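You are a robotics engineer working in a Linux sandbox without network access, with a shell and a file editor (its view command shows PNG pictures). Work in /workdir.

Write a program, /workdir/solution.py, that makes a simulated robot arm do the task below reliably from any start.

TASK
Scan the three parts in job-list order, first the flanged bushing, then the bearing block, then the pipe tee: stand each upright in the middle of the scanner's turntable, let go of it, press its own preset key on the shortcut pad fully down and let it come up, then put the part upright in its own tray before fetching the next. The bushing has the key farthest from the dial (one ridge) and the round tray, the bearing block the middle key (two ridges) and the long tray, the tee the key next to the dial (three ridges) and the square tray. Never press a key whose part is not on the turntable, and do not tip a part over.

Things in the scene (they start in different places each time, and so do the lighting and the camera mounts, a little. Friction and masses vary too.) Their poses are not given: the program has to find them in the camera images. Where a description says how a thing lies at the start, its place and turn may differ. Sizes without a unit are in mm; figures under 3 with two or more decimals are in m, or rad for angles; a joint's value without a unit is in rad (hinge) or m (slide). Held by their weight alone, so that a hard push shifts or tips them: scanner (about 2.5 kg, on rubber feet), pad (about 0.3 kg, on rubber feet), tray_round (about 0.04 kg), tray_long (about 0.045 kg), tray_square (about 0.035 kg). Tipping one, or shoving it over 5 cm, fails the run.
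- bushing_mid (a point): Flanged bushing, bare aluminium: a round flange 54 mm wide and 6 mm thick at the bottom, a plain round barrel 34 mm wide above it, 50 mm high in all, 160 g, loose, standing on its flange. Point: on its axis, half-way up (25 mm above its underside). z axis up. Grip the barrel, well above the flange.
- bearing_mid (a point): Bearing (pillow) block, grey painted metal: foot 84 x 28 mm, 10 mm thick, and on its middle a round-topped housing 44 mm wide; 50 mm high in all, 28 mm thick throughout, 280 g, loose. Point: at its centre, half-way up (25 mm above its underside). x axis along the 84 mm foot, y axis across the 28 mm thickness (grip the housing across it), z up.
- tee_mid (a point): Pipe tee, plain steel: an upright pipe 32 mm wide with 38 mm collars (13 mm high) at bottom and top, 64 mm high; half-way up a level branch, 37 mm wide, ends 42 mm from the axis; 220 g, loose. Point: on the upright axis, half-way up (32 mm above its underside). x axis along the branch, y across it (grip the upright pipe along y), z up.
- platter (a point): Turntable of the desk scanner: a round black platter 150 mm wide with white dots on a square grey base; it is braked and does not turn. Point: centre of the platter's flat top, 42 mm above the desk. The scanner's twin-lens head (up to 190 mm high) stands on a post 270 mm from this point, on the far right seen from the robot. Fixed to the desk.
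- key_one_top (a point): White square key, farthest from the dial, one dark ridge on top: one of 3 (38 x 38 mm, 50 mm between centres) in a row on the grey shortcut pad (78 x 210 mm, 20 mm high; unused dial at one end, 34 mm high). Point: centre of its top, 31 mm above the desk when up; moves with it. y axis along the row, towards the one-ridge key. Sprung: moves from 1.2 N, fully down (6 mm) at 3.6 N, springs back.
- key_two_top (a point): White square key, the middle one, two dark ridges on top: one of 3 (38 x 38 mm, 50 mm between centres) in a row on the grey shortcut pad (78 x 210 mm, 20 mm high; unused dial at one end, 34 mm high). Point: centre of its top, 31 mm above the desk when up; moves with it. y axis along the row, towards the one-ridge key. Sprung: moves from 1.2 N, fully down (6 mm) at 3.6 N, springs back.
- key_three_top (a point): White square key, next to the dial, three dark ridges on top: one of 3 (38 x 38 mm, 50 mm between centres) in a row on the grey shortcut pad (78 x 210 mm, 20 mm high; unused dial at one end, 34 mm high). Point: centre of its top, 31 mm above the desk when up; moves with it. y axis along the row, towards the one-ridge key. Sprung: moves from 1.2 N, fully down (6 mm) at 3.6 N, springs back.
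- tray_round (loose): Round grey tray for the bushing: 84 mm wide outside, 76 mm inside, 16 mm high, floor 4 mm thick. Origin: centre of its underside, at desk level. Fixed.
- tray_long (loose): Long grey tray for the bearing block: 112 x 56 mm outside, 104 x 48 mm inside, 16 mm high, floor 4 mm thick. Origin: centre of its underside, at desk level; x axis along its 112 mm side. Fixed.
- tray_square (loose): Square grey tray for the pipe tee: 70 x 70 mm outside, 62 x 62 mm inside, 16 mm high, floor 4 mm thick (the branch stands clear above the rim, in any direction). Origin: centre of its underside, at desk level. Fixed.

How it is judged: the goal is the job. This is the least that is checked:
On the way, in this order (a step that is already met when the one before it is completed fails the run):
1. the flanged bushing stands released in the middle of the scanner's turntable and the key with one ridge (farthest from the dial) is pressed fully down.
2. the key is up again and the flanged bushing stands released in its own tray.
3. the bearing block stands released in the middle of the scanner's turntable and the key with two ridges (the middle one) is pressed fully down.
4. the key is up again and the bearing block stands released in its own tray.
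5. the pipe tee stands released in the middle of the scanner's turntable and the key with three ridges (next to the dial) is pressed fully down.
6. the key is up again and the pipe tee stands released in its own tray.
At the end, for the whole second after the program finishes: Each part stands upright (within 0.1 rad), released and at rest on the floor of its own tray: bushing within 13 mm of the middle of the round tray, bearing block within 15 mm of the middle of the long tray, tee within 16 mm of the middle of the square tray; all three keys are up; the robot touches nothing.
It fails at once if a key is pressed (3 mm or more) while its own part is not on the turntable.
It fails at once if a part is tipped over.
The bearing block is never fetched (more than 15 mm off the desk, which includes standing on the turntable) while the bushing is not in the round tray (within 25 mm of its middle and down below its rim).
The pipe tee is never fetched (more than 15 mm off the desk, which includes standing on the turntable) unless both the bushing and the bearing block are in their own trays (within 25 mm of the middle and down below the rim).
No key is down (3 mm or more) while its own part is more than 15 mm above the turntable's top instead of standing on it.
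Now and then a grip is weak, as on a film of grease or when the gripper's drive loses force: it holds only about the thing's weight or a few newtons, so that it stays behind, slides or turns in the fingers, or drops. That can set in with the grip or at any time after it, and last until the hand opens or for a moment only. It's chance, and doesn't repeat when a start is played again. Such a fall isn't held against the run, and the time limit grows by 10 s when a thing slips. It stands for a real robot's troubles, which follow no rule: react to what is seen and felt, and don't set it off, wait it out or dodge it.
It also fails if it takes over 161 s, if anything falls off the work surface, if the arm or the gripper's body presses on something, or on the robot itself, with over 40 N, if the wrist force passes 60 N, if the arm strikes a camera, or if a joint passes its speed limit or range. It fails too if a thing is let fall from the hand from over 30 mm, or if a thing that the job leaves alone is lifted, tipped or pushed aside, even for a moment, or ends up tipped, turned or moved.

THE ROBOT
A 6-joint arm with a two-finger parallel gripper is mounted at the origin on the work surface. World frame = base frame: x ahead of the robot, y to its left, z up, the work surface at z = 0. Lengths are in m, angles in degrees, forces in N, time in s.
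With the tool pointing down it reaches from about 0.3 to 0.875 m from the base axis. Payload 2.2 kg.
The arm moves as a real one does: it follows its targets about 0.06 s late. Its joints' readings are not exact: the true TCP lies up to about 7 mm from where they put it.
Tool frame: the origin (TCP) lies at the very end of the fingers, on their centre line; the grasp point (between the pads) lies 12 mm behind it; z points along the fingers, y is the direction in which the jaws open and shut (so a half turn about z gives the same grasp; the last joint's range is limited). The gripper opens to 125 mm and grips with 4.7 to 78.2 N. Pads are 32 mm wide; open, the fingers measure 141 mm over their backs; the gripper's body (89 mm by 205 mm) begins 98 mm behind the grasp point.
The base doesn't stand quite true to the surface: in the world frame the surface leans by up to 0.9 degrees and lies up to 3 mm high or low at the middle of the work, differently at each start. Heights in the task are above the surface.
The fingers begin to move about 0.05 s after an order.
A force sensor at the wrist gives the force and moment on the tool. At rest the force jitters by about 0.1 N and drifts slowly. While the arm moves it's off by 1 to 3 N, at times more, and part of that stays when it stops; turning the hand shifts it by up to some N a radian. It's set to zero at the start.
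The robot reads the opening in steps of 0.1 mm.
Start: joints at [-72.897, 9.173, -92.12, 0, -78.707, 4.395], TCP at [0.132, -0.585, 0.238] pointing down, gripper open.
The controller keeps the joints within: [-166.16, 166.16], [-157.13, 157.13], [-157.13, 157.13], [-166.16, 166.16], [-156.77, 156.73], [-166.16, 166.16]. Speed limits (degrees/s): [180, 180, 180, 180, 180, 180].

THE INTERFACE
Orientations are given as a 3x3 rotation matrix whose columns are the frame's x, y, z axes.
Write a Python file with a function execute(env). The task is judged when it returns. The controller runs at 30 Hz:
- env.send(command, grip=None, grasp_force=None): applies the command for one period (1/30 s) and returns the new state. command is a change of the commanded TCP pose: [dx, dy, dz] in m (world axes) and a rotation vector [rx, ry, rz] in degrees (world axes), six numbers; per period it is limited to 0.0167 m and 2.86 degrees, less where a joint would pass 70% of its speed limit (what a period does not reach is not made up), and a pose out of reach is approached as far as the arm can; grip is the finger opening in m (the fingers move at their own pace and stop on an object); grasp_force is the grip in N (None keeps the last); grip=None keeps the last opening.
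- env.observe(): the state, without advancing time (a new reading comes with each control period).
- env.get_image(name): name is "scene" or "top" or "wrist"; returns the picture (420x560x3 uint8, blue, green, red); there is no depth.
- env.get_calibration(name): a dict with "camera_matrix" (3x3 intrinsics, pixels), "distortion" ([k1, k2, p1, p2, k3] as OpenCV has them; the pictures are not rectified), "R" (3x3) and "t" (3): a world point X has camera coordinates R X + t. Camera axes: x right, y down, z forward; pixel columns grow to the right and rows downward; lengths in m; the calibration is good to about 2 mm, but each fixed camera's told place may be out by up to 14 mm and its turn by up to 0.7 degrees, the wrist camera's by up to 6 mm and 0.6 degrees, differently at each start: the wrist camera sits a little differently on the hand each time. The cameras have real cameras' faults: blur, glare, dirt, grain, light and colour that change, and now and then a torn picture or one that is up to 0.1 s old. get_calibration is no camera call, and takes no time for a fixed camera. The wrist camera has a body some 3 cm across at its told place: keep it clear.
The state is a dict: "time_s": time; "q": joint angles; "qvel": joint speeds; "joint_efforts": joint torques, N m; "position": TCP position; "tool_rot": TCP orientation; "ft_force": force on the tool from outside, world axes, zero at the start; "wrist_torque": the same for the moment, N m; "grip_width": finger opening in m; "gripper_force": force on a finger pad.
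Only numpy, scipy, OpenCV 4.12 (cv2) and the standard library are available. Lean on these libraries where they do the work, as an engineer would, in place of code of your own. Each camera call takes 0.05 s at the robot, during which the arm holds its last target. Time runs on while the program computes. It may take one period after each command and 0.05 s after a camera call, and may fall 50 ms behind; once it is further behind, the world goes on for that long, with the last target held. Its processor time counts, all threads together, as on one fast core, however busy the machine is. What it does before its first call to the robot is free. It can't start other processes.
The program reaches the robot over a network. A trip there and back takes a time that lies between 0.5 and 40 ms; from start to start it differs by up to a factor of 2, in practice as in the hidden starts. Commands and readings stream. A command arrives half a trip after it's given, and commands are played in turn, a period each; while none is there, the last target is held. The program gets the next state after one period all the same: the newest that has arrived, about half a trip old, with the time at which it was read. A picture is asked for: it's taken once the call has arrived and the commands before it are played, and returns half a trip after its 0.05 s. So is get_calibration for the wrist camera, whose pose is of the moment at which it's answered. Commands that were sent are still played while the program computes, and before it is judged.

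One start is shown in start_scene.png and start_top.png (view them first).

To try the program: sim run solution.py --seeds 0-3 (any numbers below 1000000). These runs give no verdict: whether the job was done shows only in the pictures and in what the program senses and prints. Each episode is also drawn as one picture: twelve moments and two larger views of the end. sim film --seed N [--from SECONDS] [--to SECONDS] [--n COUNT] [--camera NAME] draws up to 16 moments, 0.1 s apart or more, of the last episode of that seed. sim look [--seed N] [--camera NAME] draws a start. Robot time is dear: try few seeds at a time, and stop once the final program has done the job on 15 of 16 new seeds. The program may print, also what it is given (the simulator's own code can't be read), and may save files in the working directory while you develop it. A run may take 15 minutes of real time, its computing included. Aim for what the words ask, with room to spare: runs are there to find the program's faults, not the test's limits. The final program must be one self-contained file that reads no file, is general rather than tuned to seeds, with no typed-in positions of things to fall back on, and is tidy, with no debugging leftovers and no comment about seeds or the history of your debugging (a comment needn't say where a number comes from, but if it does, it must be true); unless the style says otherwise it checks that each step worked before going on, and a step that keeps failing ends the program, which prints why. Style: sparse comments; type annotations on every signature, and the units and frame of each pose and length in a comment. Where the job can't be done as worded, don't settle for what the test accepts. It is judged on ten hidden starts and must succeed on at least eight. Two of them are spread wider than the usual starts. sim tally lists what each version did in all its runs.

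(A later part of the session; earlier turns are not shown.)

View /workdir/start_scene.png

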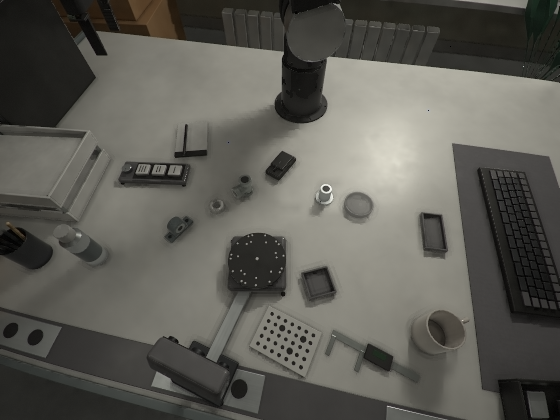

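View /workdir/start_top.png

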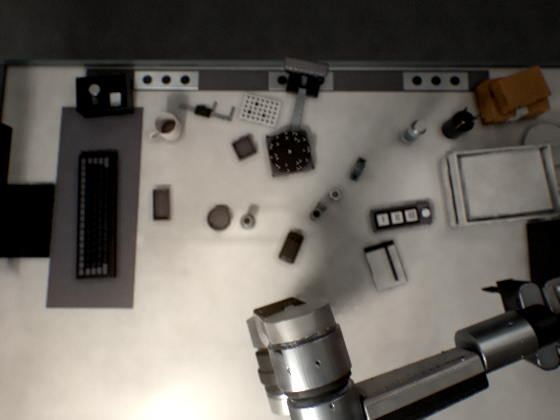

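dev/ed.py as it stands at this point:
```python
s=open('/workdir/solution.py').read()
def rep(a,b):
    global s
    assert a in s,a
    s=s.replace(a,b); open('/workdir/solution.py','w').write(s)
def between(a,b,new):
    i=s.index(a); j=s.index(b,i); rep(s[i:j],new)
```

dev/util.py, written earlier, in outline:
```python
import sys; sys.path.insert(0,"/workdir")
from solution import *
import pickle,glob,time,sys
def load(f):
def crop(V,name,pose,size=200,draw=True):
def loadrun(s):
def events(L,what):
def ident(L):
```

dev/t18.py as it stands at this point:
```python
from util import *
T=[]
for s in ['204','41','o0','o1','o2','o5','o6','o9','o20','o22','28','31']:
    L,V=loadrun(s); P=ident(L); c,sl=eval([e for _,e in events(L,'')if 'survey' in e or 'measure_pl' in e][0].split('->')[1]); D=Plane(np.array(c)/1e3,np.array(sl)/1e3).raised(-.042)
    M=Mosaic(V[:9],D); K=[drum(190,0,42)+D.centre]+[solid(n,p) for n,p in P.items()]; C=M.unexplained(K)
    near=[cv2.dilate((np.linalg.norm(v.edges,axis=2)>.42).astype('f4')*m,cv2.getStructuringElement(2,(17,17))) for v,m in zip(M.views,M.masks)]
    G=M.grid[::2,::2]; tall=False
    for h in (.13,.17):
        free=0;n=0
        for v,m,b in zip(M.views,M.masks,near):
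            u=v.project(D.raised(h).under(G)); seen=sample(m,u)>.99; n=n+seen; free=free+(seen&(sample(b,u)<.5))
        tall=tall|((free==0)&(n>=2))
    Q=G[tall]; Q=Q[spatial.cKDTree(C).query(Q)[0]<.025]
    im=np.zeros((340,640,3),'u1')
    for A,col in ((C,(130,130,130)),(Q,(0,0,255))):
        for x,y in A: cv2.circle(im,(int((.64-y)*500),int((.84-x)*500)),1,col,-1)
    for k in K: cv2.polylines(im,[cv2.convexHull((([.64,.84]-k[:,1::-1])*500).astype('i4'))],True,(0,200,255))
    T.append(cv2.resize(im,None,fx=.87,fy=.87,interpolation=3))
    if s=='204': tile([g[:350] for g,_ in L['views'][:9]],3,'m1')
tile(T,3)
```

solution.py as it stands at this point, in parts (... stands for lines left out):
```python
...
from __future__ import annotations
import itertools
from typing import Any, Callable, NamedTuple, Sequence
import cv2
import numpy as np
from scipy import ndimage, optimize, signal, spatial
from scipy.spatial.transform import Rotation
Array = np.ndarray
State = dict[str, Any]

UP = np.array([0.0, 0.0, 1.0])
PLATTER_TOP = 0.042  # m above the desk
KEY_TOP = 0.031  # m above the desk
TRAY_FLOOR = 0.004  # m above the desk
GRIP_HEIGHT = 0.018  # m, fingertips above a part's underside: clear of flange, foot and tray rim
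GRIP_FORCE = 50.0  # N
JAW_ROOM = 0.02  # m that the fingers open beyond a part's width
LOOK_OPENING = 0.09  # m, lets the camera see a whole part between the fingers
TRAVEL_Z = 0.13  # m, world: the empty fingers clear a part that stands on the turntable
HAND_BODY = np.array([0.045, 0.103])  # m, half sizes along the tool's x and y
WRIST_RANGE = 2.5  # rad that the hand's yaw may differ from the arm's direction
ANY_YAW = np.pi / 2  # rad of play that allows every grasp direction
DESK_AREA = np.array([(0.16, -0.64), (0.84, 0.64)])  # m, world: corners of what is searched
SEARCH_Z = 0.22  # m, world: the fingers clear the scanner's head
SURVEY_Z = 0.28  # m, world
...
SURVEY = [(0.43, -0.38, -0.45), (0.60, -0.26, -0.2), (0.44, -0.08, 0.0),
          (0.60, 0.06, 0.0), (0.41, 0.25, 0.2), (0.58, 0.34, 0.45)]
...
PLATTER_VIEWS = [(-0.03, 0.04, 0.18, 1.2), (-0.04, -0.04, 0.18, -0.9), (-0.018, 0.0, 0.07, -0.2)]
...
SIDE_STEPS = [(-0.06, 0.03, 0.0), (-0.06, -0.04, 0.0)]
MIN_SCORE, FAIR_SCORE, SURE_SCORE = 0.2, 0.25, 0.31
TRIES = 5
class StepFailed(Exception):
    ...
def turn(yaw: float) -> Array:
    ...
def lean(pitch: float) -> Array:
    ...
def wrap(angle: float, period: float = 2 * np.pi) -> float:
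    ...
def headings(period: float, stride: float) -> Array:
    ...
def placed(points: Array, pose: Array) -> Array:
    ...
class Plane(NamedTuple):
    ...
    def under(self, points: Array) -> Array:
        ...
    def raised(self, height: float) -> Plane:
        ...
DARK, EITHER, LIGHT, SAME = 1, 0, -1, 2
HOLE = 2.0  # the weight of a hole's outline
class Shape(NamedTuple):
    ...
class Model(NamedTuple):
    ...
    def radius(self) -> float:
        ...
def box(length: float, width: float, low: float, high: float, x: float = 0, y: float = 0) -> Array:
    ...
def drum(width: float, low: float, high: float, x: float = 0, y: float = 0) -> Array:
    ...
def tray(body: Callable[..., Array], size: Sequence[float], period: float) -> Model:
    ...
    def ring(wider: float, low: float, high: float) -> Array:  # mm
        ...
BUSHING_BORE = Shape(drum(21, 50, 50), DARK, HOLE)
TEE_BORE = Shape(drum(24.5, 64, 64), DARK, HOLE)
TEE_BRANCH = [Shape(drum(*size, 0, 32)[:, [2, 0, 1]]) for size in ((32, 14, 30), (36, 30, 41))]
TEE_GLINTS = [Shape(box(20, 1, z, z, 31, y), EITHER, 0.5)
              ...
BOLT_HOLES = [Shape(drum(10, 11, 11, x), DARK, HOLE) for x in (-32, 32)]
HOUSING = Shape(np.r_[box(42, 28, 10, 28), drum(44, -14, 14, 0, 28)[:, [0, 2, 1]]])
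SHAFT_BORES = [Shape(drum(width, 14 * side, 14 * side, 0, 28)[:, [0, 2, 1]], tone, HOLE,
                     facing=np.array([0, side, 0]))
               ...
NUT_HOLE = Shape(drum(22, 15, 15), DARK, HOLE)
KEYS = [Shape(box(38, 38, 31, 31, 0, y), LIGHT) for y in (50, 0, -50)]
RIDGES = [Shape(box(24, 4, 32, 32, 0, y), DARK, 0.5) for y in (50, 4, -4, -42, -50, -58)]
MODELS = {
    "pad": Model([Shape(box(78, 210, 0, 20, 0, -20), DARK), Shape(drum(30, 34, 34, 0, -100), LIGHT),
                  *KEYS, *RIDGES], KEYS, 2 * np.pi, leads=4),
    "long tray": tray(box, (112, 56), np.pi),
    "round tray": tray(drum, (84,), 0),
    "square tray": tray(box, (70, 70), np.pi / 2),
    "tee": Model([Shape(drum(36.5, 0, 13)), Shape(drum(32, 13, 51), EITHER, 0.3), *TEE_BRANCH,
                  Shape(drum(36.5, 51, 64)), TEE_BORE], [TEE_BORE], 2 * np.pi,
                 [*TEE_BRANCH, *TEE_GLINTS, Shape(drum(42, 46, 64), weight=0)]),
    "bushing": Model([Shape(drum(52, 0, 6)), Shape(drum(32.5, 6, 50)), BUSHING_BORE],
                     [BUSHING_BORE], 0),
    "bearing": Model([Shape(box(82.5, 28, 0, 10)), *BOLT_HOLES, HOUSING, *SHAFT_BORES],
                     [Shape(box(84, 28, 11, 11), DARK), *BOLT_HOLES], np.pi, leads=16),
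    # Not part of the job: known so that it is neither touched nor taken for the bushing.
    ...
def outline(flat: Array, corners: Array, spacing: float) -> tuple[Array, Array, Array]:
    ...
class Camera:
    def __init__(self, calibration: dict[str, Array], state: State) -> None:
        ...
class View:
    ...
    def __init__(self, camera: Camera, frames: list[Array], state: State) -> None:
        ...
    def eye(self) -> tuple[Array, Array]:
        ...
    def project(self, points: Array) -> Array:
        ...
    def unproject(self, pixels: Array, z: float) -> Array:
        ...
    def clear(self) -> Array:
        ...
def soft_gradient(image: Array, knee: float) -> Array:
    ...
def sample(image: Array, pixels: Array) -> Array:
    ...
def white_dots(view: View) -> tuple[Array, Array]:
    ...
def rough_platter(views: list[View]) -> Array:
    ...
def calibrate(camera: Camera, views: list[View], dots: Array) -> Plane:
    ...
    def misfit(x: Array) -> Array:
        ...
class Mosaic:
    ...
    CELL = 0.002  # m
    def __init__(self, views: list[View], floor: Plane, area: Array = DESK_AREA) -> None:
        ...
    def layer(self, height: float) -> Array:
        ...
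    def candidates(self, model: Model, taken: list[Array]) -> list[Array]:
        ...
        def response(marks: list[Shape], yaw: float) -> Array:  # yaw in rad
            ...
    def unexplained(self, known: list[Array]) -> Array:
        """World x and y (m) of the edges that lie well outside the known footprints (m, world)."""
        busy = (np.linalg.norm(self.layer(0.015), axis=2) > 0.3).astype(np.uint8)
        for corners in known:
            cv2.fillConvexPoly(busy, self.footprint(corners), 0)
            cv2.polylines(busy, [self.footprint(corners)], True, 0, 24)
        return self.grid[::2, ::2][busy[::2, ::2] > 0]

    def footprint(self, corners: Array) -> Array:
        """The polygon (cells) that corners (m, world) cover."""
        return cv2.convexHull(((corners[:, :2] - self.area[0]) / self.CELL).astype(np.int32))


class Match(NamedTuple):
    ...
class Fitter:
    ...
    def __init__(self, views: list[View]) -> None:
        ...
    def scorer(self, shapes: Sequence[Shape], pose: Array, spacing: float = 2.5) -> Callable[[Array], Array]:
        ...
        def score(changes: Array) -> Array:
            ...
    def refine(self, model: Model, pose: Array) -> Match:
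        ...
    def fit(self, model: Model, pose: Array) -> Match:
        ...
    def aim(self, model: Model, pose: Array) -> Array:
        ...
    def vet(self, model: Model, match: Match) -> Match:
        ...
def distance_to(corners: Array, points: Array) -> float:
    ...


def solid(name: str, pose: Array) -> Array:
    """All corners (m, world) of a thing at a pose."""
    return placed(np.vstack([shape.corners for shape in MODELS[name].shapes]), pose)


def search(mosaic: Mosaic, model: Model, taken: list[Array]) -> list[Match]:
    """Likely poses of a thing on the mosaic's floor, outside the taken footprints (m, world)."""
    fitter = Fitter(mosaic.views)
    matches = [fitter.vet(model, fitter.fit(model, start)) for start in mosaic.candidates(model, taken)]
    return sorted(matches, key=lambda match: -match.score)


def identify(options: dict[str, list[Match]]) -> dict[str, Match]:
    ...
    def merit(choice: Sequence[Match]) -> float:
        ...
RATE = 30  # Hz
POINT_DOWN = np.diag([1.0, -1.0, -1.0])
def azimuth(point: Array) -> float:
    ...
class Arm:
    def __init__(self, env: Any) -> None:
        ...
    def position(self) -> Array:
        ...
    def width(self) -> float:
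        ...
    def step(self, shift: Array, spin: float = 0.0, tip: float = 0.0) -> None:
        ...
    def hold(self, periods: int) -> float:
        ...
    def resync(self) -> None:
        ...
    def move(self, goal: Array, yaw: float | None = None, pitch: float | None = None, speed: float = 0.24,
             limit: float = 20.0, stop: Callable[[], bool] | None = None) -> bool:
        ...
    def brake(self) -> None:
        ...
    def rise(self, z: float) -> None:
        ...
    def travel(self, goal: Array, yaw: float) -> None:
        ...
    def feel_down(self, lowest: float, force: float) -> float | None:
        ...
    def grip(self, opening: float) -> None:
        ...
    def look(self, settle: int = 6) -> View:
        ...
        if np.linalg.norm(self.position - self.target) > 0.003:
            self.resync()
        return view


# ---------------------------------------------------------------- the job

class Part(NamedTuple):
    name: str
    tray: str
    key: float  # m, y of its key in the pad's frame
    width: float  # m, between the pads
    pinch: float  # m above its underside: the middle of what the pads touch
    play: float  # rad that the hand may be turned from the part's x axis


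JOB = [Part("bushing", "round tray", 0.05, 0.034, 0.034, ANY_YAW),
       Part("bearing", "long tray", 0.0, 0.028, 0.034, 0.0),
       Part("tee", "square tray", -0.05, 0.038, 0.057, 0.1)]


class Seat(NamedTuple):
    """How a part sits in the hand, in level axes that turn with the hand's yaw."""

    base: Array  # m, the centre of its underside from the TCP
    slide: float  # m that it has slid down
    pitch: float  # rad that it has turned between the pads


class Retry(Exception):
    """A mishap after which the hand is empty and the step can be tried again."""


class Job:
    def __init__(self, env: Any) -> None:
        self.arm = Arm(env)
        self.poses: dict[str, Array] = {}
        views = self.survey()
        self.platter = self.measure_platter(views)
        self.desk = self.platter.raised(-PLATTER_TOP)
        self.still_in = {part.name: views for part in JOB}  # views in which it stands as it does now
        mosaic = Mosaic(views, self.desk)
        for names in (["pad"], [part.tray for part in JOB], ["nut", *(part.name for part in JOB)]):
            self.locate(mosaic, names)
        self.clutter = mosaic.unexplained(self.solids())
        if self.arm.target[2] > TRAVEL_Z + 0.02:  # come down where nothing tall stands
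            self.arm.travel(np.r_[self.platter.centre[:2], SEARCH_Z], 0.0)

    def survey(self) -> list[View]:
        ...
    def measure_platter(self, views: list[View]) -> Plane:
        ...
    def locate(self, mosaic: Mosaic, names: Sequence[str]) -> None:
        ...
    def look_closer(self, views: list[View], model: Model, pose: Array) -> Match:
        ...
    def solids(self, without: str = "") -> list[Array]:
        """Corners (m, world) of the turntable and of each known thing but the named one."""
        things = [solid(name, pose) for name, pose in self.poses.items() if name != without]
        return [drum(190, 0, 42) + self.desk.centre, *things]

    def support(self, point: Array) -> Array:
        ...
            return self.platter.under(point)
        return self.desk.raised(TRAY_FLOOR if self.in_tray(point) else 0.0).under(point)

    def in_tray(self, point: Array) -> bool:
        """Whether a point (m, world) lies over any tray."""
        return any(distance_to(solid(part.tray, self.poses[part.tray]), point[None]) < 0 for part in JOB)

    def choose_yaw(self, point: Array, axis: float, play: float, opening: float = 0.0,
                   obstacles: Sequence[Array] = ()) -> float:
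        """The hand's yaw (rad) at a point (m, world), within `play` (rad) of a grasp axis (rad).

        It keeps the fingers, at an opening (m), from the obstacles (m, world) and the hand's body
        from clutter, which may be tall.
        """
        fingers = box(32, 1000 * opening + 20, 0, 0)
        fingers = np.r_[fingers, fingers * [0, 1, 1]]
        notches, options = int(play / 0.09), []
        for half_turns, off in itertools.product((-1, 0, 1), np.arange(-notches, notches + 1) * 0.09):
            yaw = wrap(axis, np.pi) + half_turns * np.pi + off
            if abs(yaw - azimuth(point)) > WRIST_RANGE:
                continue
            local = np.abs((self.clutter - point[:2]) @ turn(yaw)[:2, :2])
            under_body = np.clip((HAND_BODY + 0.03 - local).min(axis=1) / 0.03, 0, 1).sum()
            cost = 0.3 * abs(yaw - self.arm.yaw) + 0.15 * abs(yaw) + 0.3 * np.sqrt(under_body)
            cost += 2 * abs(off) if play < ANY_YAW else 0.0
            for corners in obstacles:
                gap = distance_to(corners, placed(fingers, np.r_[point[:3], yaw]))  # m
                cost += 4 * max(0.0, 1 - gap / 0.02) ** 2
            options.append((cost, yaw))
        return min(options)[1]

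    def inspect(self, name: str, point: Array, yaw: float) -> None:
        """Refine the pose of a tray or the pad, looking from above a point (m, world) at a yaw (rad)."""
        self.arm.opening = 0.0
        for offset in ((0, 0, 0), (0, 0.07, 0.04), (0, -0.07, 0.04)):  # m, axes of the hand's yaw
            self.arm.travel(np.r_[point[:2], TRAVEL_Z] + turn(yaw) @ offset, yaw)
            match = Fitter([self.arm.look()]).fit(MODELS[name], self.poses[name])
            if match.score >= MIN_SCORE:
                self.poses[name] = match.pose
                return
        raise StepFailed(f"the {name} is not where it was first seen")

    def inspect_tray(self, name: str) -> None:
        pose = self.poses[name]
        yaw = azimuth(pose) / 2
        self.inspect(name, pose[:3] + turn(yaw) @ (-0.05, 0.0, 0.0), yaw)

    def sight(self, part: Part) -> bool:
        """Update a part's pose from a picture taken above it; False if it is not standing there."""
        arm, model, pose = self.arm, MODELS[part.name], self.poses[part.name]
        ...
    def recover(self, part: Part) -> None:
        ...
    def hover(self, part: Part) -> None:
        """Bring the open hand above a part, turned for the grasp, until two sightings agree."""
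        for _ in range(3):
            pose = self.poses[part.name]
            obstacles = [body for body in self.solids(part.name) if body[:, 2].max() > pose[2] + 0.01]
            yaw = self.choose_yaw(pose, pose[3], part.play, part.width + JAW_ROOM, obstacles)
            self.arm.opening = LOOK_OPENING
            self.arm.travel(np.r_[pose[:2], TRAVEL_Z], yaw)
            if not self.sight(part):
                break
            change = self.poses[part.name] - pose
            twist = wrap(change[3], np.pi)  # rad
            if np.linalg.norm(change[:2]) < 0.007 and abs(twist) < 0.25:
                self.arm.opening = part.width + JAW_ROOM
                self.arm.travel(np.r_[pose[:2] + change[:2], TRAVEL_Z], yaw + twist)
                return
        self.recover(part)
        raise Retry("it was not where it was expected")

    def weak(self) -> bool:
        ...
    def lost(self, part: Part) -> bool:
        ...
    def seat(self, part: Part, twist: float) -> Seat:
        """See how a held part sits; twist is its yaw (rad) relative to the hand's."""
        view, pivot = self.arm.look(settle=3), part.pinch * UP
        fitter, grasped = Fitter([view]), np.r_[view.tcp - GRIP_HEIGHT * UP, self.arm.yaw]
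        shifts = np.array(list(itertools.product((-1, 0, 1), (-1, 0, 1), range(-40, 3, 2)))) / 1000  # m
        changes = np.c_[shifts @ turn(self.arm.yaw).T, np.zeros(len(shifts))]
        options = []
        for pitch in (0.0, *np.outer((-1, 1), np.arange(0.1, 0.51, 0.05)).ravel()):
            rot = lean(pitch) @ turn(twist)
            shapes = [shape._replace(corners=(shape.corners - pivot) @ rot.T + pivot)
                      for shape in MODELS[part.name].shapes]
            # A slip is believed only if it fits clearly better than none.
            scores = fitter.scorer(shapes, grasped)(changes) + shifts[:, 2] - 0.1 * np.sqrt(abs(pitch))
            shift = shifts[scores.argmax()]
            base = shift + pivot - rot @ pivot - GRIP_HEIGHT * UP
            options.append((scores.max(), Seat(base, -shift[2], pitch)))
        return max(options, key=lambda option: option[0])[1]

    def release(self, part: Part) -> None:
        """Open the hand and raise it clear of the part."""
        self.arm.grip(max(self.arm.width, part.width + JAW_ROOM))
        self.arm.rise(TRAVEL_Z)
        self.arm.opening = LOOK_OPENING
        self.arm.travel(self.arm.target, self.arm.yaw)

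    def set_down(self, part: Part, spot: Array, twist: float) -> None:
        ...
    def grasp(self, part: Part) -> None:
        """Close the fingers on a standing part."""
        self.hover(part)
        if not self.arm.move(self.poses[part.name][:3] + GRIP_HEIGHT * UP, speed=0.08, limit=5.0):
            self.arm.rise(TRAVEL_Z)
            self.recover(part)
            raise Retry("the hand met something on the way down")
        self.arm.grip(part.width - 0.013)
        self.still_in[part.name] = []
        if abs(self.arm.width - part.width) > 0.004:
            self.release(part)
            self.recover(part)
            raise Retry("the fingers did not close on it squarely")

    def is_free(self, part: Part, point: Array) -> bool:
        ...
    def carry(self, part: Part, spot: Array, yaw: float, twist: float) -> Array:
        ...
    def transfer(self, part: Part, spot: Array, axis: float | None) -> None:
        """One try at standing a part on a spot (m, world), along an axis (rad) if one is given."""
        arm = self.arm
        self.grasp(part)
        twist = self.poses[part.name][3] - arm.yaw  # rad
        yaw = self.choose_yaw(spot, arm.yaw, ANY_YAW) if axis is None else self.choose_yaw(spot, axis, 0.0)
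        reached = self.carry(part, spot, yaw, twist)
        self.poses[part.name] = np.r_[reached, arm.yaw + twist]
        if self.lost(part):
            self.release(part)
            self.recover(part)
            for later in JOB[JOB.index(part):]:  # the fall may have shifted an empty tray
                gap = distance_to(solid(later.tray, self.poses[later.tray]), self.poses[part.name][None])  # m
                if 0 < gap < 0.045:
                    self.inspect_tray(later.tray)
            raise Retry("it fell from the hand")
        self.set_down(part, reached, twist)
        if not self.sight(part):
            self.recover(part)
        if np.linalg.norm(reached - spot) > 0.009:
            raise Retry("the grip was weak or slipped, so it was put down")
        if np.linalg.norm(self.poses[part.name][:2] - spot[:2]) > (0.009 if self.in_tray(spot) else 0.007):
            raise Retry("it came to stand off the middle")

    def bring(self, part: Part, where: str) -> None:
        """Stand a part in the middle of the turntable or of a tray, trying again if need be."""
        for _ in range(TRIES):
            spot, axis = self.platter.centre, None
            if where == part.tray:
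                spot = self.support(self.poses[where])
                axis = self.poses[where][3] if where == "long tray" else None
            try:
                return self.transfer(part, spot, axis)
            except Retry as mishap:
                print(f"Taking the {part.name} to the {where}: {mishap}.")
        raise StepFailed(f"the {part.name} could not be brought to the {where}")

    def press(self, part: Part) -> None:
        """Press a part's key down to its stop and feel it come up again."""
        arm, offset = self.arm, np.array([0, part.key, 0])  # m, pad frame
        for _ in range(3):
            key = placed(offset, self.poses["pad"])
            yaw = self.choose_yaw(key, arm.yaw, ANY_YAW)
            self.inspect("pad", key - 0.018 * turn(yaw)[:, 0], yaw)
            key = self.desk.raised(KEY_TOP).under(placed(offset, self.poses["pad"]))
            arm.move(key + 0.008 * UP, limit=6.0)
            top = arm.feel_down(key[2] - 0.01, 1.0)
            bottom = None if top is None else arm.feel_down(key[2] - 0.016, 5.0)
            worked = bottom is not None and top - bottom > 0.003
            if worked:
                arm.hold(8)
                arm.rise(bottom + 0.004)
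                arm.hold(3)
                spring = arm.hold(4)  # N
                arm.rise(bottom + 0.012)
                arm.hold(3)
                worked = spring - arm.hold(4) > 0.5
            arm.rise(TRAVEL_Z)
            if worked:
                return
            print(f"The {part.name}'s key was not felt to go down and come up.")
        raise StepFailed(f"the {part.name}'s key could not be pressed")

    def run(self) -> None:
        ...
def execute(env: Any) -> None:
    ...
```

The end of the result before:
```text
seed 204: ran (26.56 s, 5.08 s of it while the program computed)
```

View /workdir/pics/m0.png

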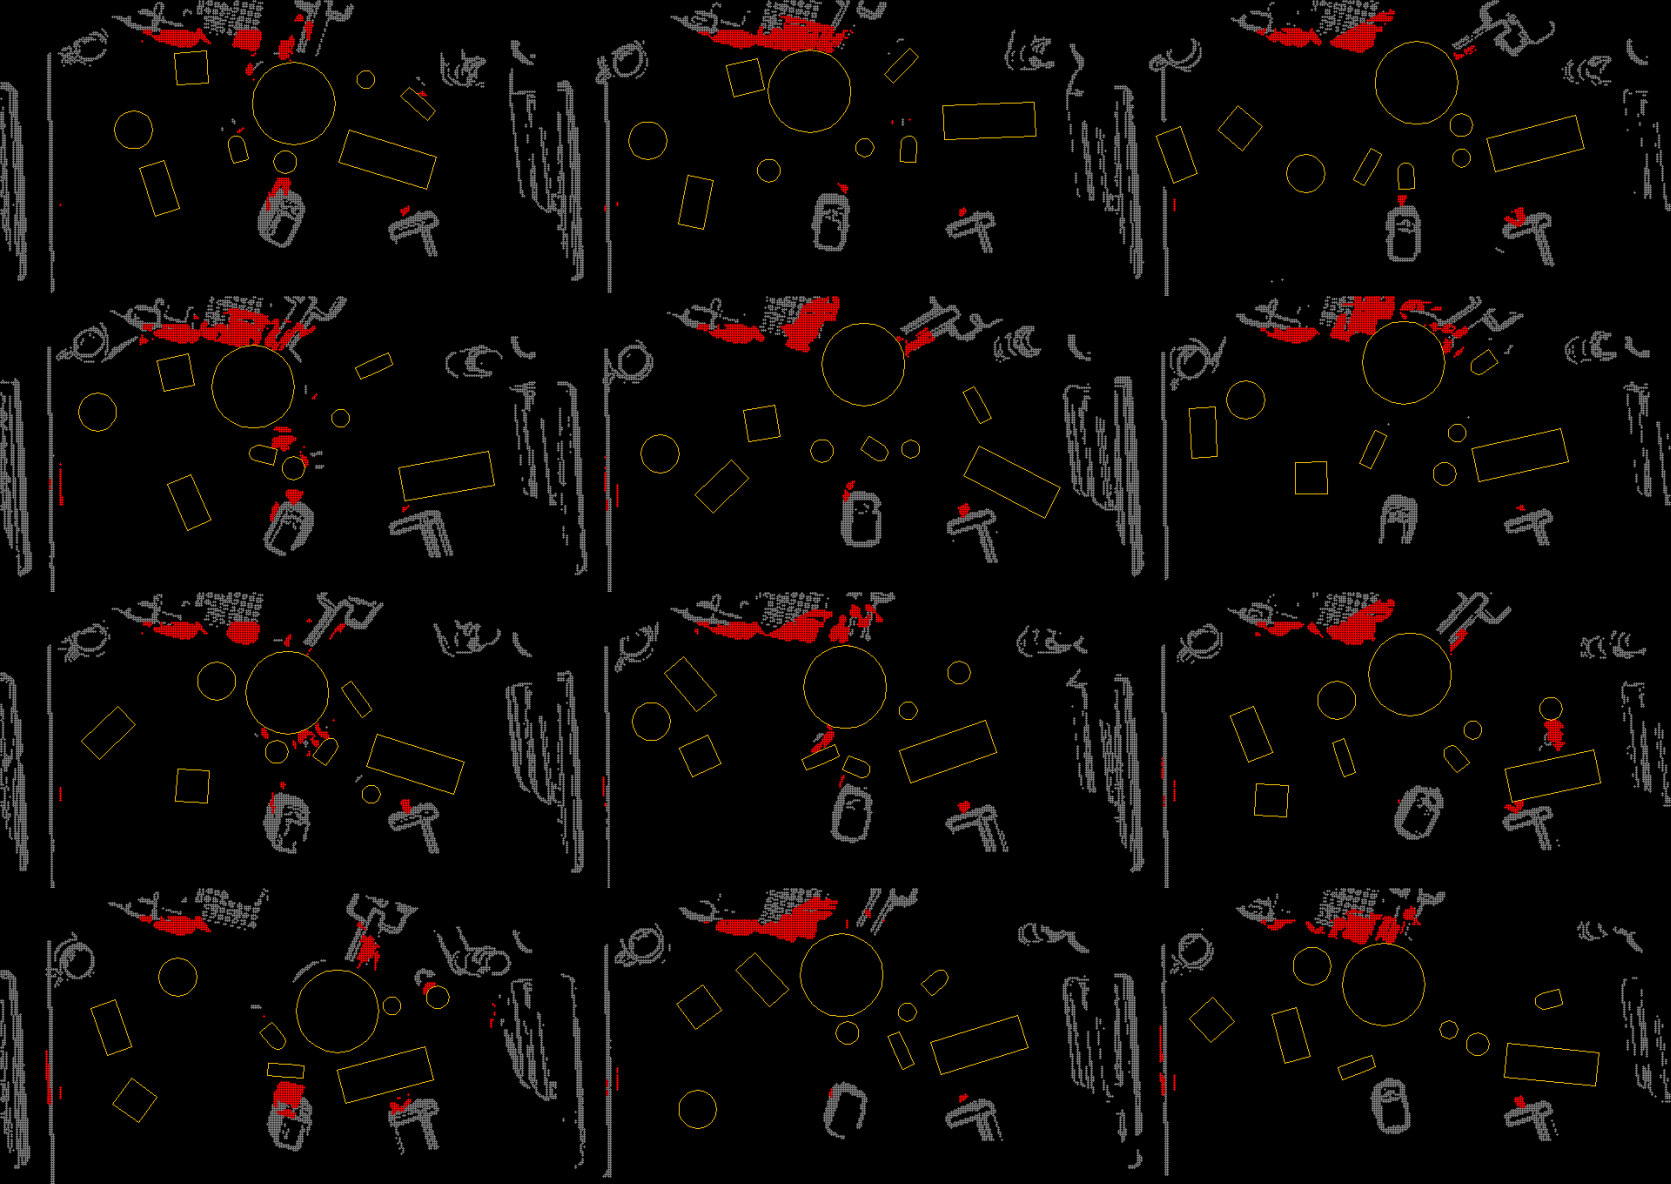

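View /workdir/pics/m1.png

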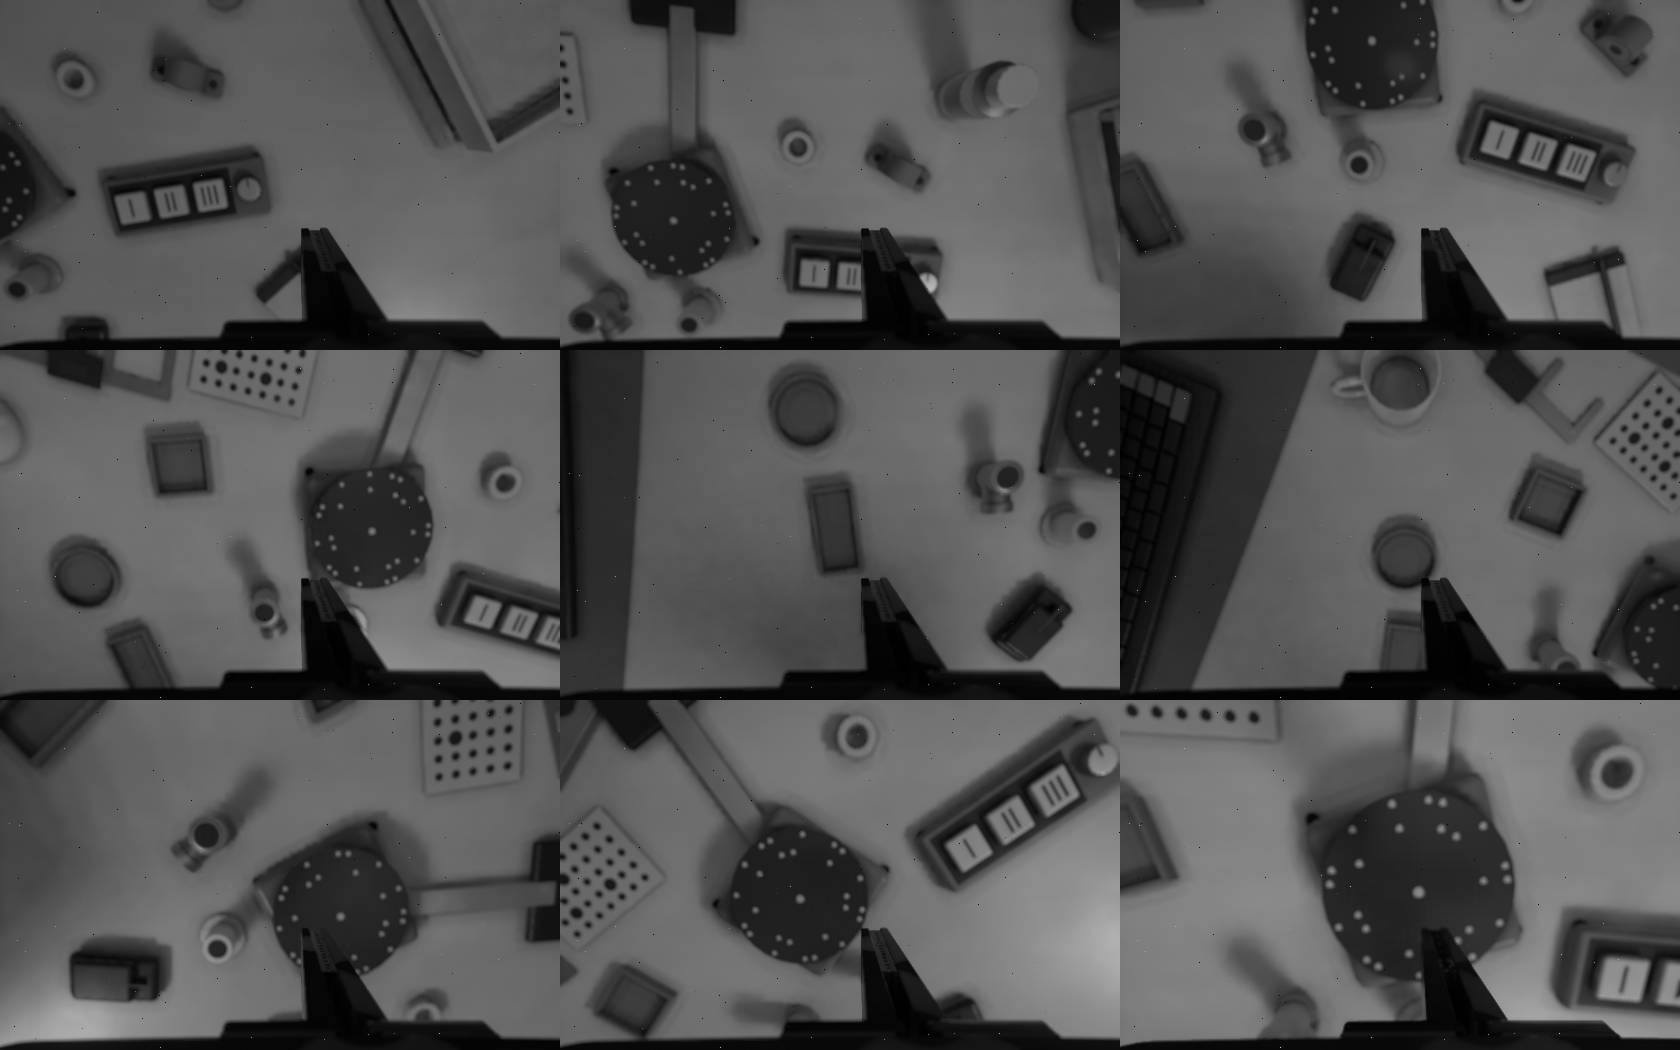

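```bash
cd /workdir/dev; python3 - <<'E'
from ed import *
between("GRIP_HEIGHT = ","GRIP_FORCE =","")
rep("GRIP_HEIGHT","part.tips")
between("class Part(","\n\nclass Seat",'''class Part(NamedTuple):
    """A part and a way to grip it."""

    name: str
    tray: str
    key: float  # m, y of its key in the pad's frame
    width: float  # m, between the pads
    pinch: float  # m above its underside: the middle of what the pads touch
    play: float  # rad that the hand may be turned from `axis`
    axis: float = 0.0  # rad, the hand's yaw from the part's x axis
    tips: float = 0.018  # m, fingertips above its underside: clear of flange, foot and tray rim


JOB = [Part("bushing", "round tray", 0.05, 0.034, 0.034, ANY_YAW),
       Part("bearing", "long tray", 0.0, 0.028, 0.034, 0.0),
       Part("tee", "square tray", -0.05, 0.038, 0.057, 0.1)]
# Where the hand lacks room: across the bearing's housing, and on the tee's collar above its branch.
OTHER_GRIPS = [JOB[1]._replace(width=0.044, pinch=0.025, axis=np.pi / 2),
               JOB[2]._replace(pinch=0.059, play=ANY_YAW, tips=0.054)]
''')
between("    def choose_yaw(","    def inspect(",'''    def choose_yaw(self, point: Array, axis: float, play: float, opening: float = 0.0,
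                   obstacles: Sequence[Array] = ()) -> Choice:
        """The hand's yaw at a point (m, world), within `play` (rad) of a grasp axis (rad).

        It keeps the fingers, at an opening (m), from the obstacles (m, world) and the hand's body
        from clutter that may be tall.
        """
        fingers = box(32, 1000 * opening + 20, 0, 0)
        fingers = np.r_[fingers, fingers * [0, 1, 1]]
        notches, options = int(play / 0.09), []
        for half_turns, off in itertools.product((-1, 0, 1), np.arange(-notches, notches + 1) * 0.09):
            yaw = wrap(axis, np.pi) + half_turns * np.pi + off
            if abs(yaw - azimuth(point)) > WRIST_RANGE:
                continue
            local = np.abs((self.tall - point[:2]) @ turn(yaw)[:2, :2])
            under_body = np.clip((HAND_BODY + 0.025 - local).min(axis=1) / 0.025, 0, 1).sum()
            cost = 0.3 * abs(yaw - self.arm.yaw) + 0.15 * abs(yaw) + 0.7 * np.sqrt(under_body)
            cost += 2 * abs(off) if play < ANY_YAW else 0.0
            for corners in obstacles:
                gap = distance_to(corners, placed(fingers, np.r_[point[:3], yaw]))  # m
                cost += 6 * max(0.0, 1 - gap / 0.015) ** 2
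            options.append(Choice(cost, yaw))
        return min(options)

    def approach(self, part: Part) -> Choice:
        """The best yaw for gripping a part where it stands."""
        pose = self.poses[part.name]
        obstacles = [body for body in self.solids(part.name) if body[:, 2].max() > pose[2] + part.tips - 0.008]
        return self.choose_yaw(pose, pose[3] + part.axis, part.play, part.width + JAW_ROOM, obstacles)

    def choose_grip(self, part: Part) -> Part:
        """The usual grip, unless the part stands on the desk with much more room for another."""
        if self.poses[part.name][2] > self.platter.centre[2] - 0.01:
            return part
        grips = [part, *(other for other in OTHER_GRIPS if other.name == part.name)]
        return min(grips, key=lambda g: self.approach(g).cost + 2 * (g != part) + 5 * self.blocked.count(g))

''')
rep("class Retry(",'''class Choice(NamedTuple):
    cost: float
    yaw: float  # rad, the hand's


class Retry(''')
between("            obstacles = [body for body in self.solids(part.name) if body[:, 2].max() > pose[2] + 0.01]","            self.arm.opening = LOOK","            yaw = self.approach(part).yaw\n")
rep("        yaw = self.choose_yaw(spot, arm.yaw, ANY_YAW) if axis is None else self.choose_yaw(spot, axis, 0.0)\n","        heading, play = (arm.yaw, ANY_YAW) if axis is None else (axis + part.axis, 0.0)  # rad\n        yaw = self.choose_yaw(spot, heading, play).yaw\n")
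rep("self.choose_yaw(key, arm.yaw, ANY_YAW)","self.choose_yaw(key, arm.yaw, ANY_YAW).yaw")
rep("self.transfer(part, spot, axis)","self.transfer(self.choose_grip(part), spot, axis)")
rep("for later in JOB[JOB.index(part):]:  # the fall may have shifted an empty tray","for later in itertools.dropwhile(lambda p: p.name != part.name, JOB):")
rep("if 0 < gap < 0.045:","if 0 < gap < 0.045:  # the fall may have shifted this empty tray")
rep('''            self.arm.rise(TRAVEL_Z)
            self.recover(part)
''','''            self.arm.rise(TRAVEL_Z)
            self.blocked.append(part)
            self.recover(part)
''')
rep('''        views = self.survey()
''','''        self.blocked: list[Part] = []  # grips for which the hand met something
        views = self.survey()
''')
rep('''        self.clutter = mosaic.unexplained(self.solids())
''','''        self.clutter = mosaic.unexplained(self.solids())
        self.tall = mosaic.maybe_tall(self.clutter)
''')
rep('''    def footprint(''','''    def maybe_tall(self, points: Array) -> Array:
        """Those of the points (m, world x and y) above which no two views look through to bare desk."""
        above = np.array([self.floor.raised(height).under(points) for height in (0.06, 0.09, 0.12)])
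        through = np.zeros(above.shape[:2], int)
        for view, mask in zip(self.views, self.masks):
            busy = cv2.dilate((np.linalg.norm(view.edges, axis=2) > 0.4) * mask, np.ones((15, 15)))
            through += sample(mask * (1 - busy), view.project(above)) > 0.99
        return points[(through < 2).all(axis=0)]

    def footprint(''')
E
cat > t18.py <<'E'
from util import *
import types
T=[]
for s in ['204','41','o0','o1','o2','o5','o6','o9','o20','o22','28','31']+[f'o{i}' for i in (3,4,7,8,*range(10,20),21,*range(23,28),29,30)]:
    L,V=loadrun(s); P=ident(L); c,sl=eval([e for _,e in events(L,'')if 'survey' in e or 'measure_pl' in e][0].split('->')[1])
    J=Job.__new__(Job); J.platter=Plane(np.array(c)/1e3,np.array(sl)/1e3); J.desk=J.platter.raised(-.042); J.poses=P; J.blocked=[]; J.arm=types.SimpleNamespace(yaw=0)
    M=Mosaic(V[:9],J.desk); K=J.solids(); C=J.clutter=M.unexplained(K); Q=J.tall=M.maybe_tall(C)
    im=np.zeros((340,640,3),'u1'); poly=lambda k,col:cv2.polylines(im,[cv2.convexHull((([.64,.84]-k[:,1::-1])*500).astype('i4'))],True,col)
    for A,col in ((C,(130,130,130)),(Q,(0,0,255))):
        for x,y in A: cv2.circle(im,(int((.64-y)*500),int((.84-x)*500)),1,col,-1)
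    for k in K: poly(k,(0,200,255))
    for p in JOB:
        g=J.choose_grip(p); a=J.approach(g); poly(placed(box(89,205,0,0),np.r_[P[p.name][:3],a.yaw]),(0,200,0) if g==p else (255,150,0))
        if g!=p or a.cost>2: print(s,p.name,g!=p,round(J.approach(p).cost,1),round(a.cost,1))
        del P[p.name]
    T.append(cv2.resize(im,None,fx=.87,fy=.87,interpolation=3))
tile(T[:12],3)
E
python3 t18.py
```

View /workdir/pics/m0.png

```text
204 bearing True 6.0 1.5
41 bearing False 2.5 2.5
o0 bearing True 2.6 0.5
o1 bushing False 2.4 2.4
o2 tee True 5.8 0.0
o5 tee True 4.4 2.1
o9 bearing True 6.8 0.9
o9 tee True 9.6 5.1
o20 tee True 6.3 0.0
o22 bushing False 4.6 4.6
o22 bearing True 10.9 3.1
31 bearing True 8.0 3.2
o7 tee True 25.3 0.0
o10 bushing False 3.0 3.0
o12 bushing False 2.1 2.1
o12 bearing True 7.2 0.2
o12 tee True 3.3 0.7
o13 bushing False 2.4 2.4
o13 tee False 4.8 4.8
o14 tee False 4.9 4.9
o15 bearing False 2.5 2.5
o16 bearing False 6.4 6.4
o17 tee False 3.4 3.4
o19 bearing True 4.8 1.3
o19 tee True 3.9 1.8
o21 bushing False 2.7 2.7
o23 bearing False 2.9 2.9
o23 tee False 2.7 2.7
o24 bearing True 10.1 0.6
o25 bearing False 2.8 2.8
o26 bearing True 7.9 4.4
o30 tee True 6.2 1.3
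```

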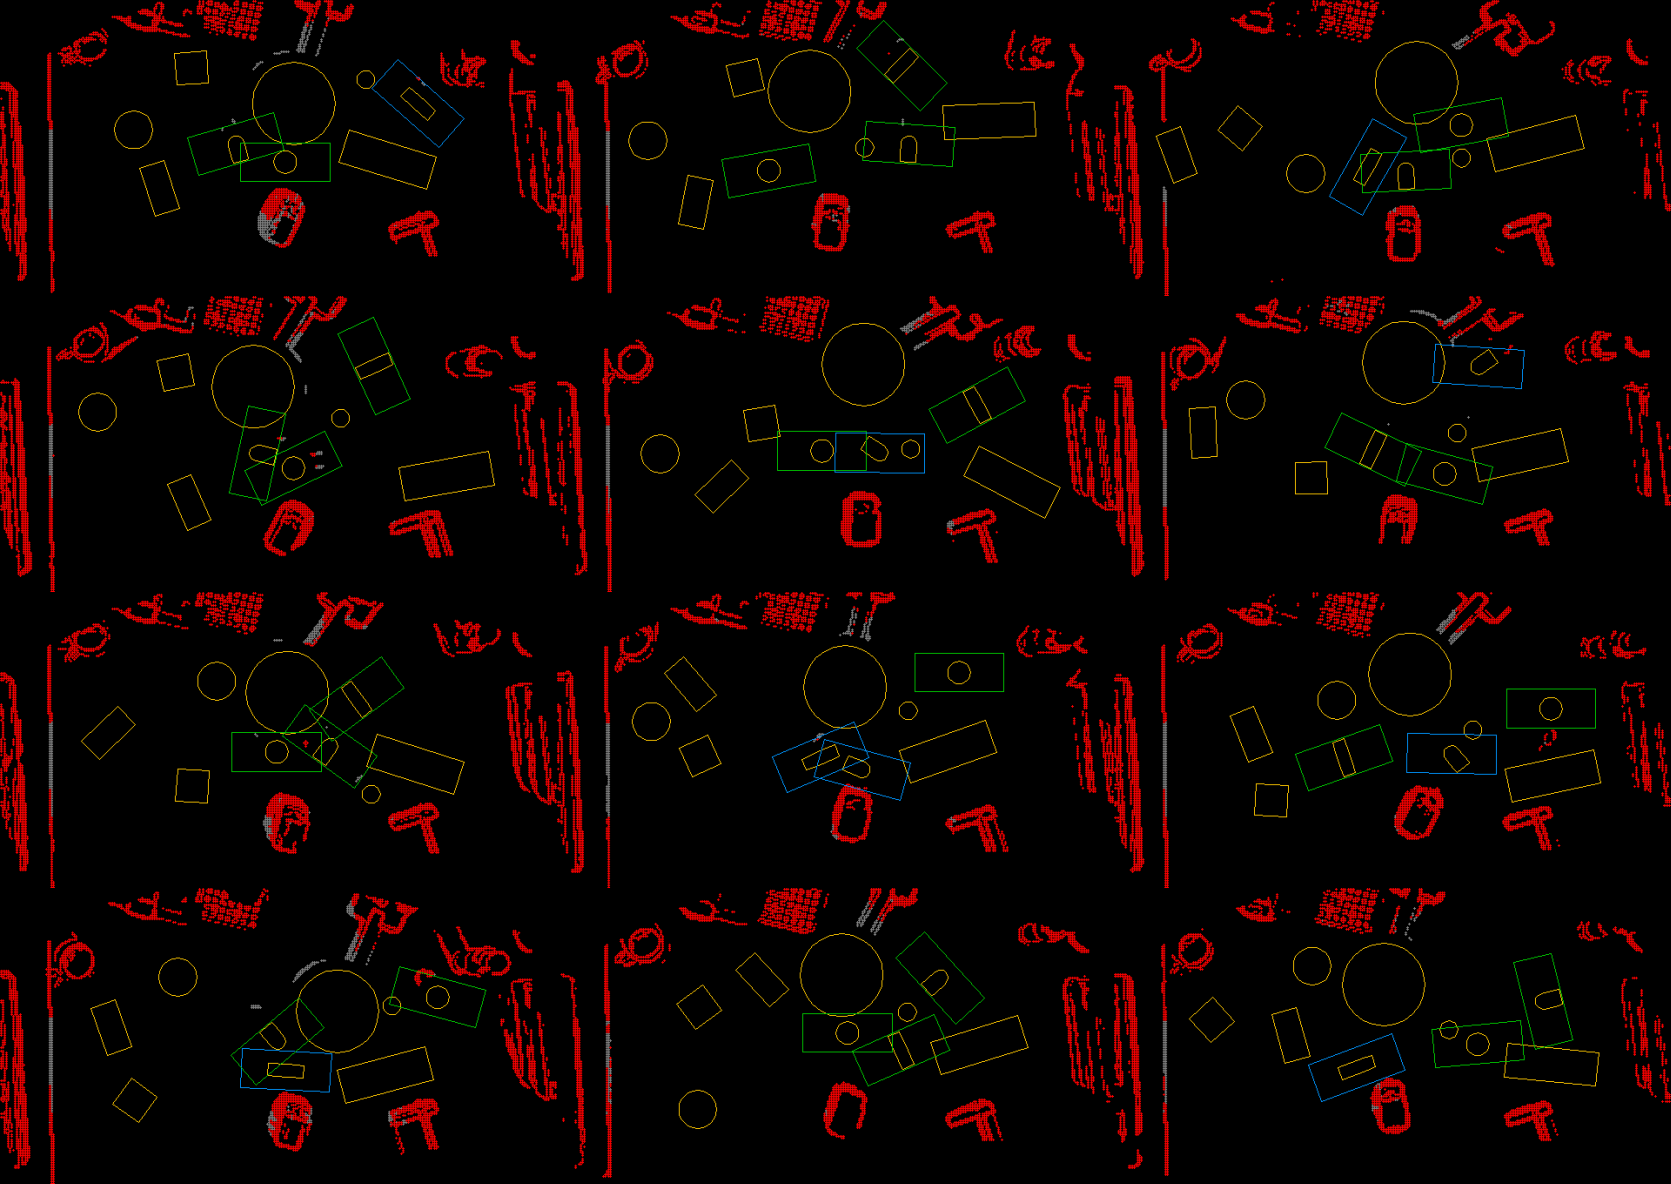

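```bash
cd /workdir/dev; python3 - <<'E'
from ed import *
between("    def maybe_tall","    def footprint",'''    def maybe_tall(self, points: Array) -> Array:
        """Those of the points (m, world x and y) above which no view looks through to bare desk."""
        above = np.array([self.floor.raised(height).under(points) for height in np.arange(6, 15, 2) / 100])
        tall = np.ones(len(points), bool)
        for view, mask in zip(self.views, self.masks):
            busy = (np.linalg.norm(cv2.blur(view.edges, (3, 3)), axis=2) > 0.3) * mask
            bare = mask * (1 - cv2.dilate(busy, np.ones((15, 15))))
            tall &= (sample(bare, view.project(above)) < 0.99).all(axis=0)
        return points[tall]

''')
rep("        return [drum(190, 0, 42) + self.desk.centre, *things]","        return [self.turntable, *things]")
rep('''        self.still_in = {''','''        self.turntable = turntable_solid(views, self.desk.centre)
        self.still_in = {''')
rep('''def search(''','''def turntable_solid(views: list[View], centre: Array) -> Array:
    """Corners (m, world) of the turntable whose square base stands on the desk at centre (m, world)."""
    fitter, shapes = Fitter(views), [Shape(box(150, 150, 5, 30), DARK), Shape(drum(150, 30, 42), weight=0)]
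    poses = [np.r_[centre, yaw] for yaw in headings(np.pi / 2, np.pi / 36)]
    pose = max(poses, key=lambda pose: fitter.scorer(shapes, pose)(np.zeros((1, 4)))[0])
    return placed(np.vstack([shape.corners for shape in shapes]), pose)


def search(''')
E
sed -i 's/M=Mosaic(V\[:9\],J.desk);/J.turntable=turntable_solid(V[:9],J.desk.centre); M=Mosaic(V[:9],J.desk);/' t18.py; python3 t18.py
```

View /workdir/pics/m0.png

```text
204 bearing True 5.4 0.3
o2 tee True 5.8 0.0
o5 tee False 2.1 2.1
o9 bearing True 3.9 0.2
o9 tee False 5.4 5.4
o20 tee True 6.3 0.0
o7 tee True 3.3 0.0
o12 tee True 3.4 0.6
o13 tee False 2.8 2.8
o16 bearing True 6.3 4.0
o17 tee False 2.2 2.2
o25 bearing False 2.0 2.0
```

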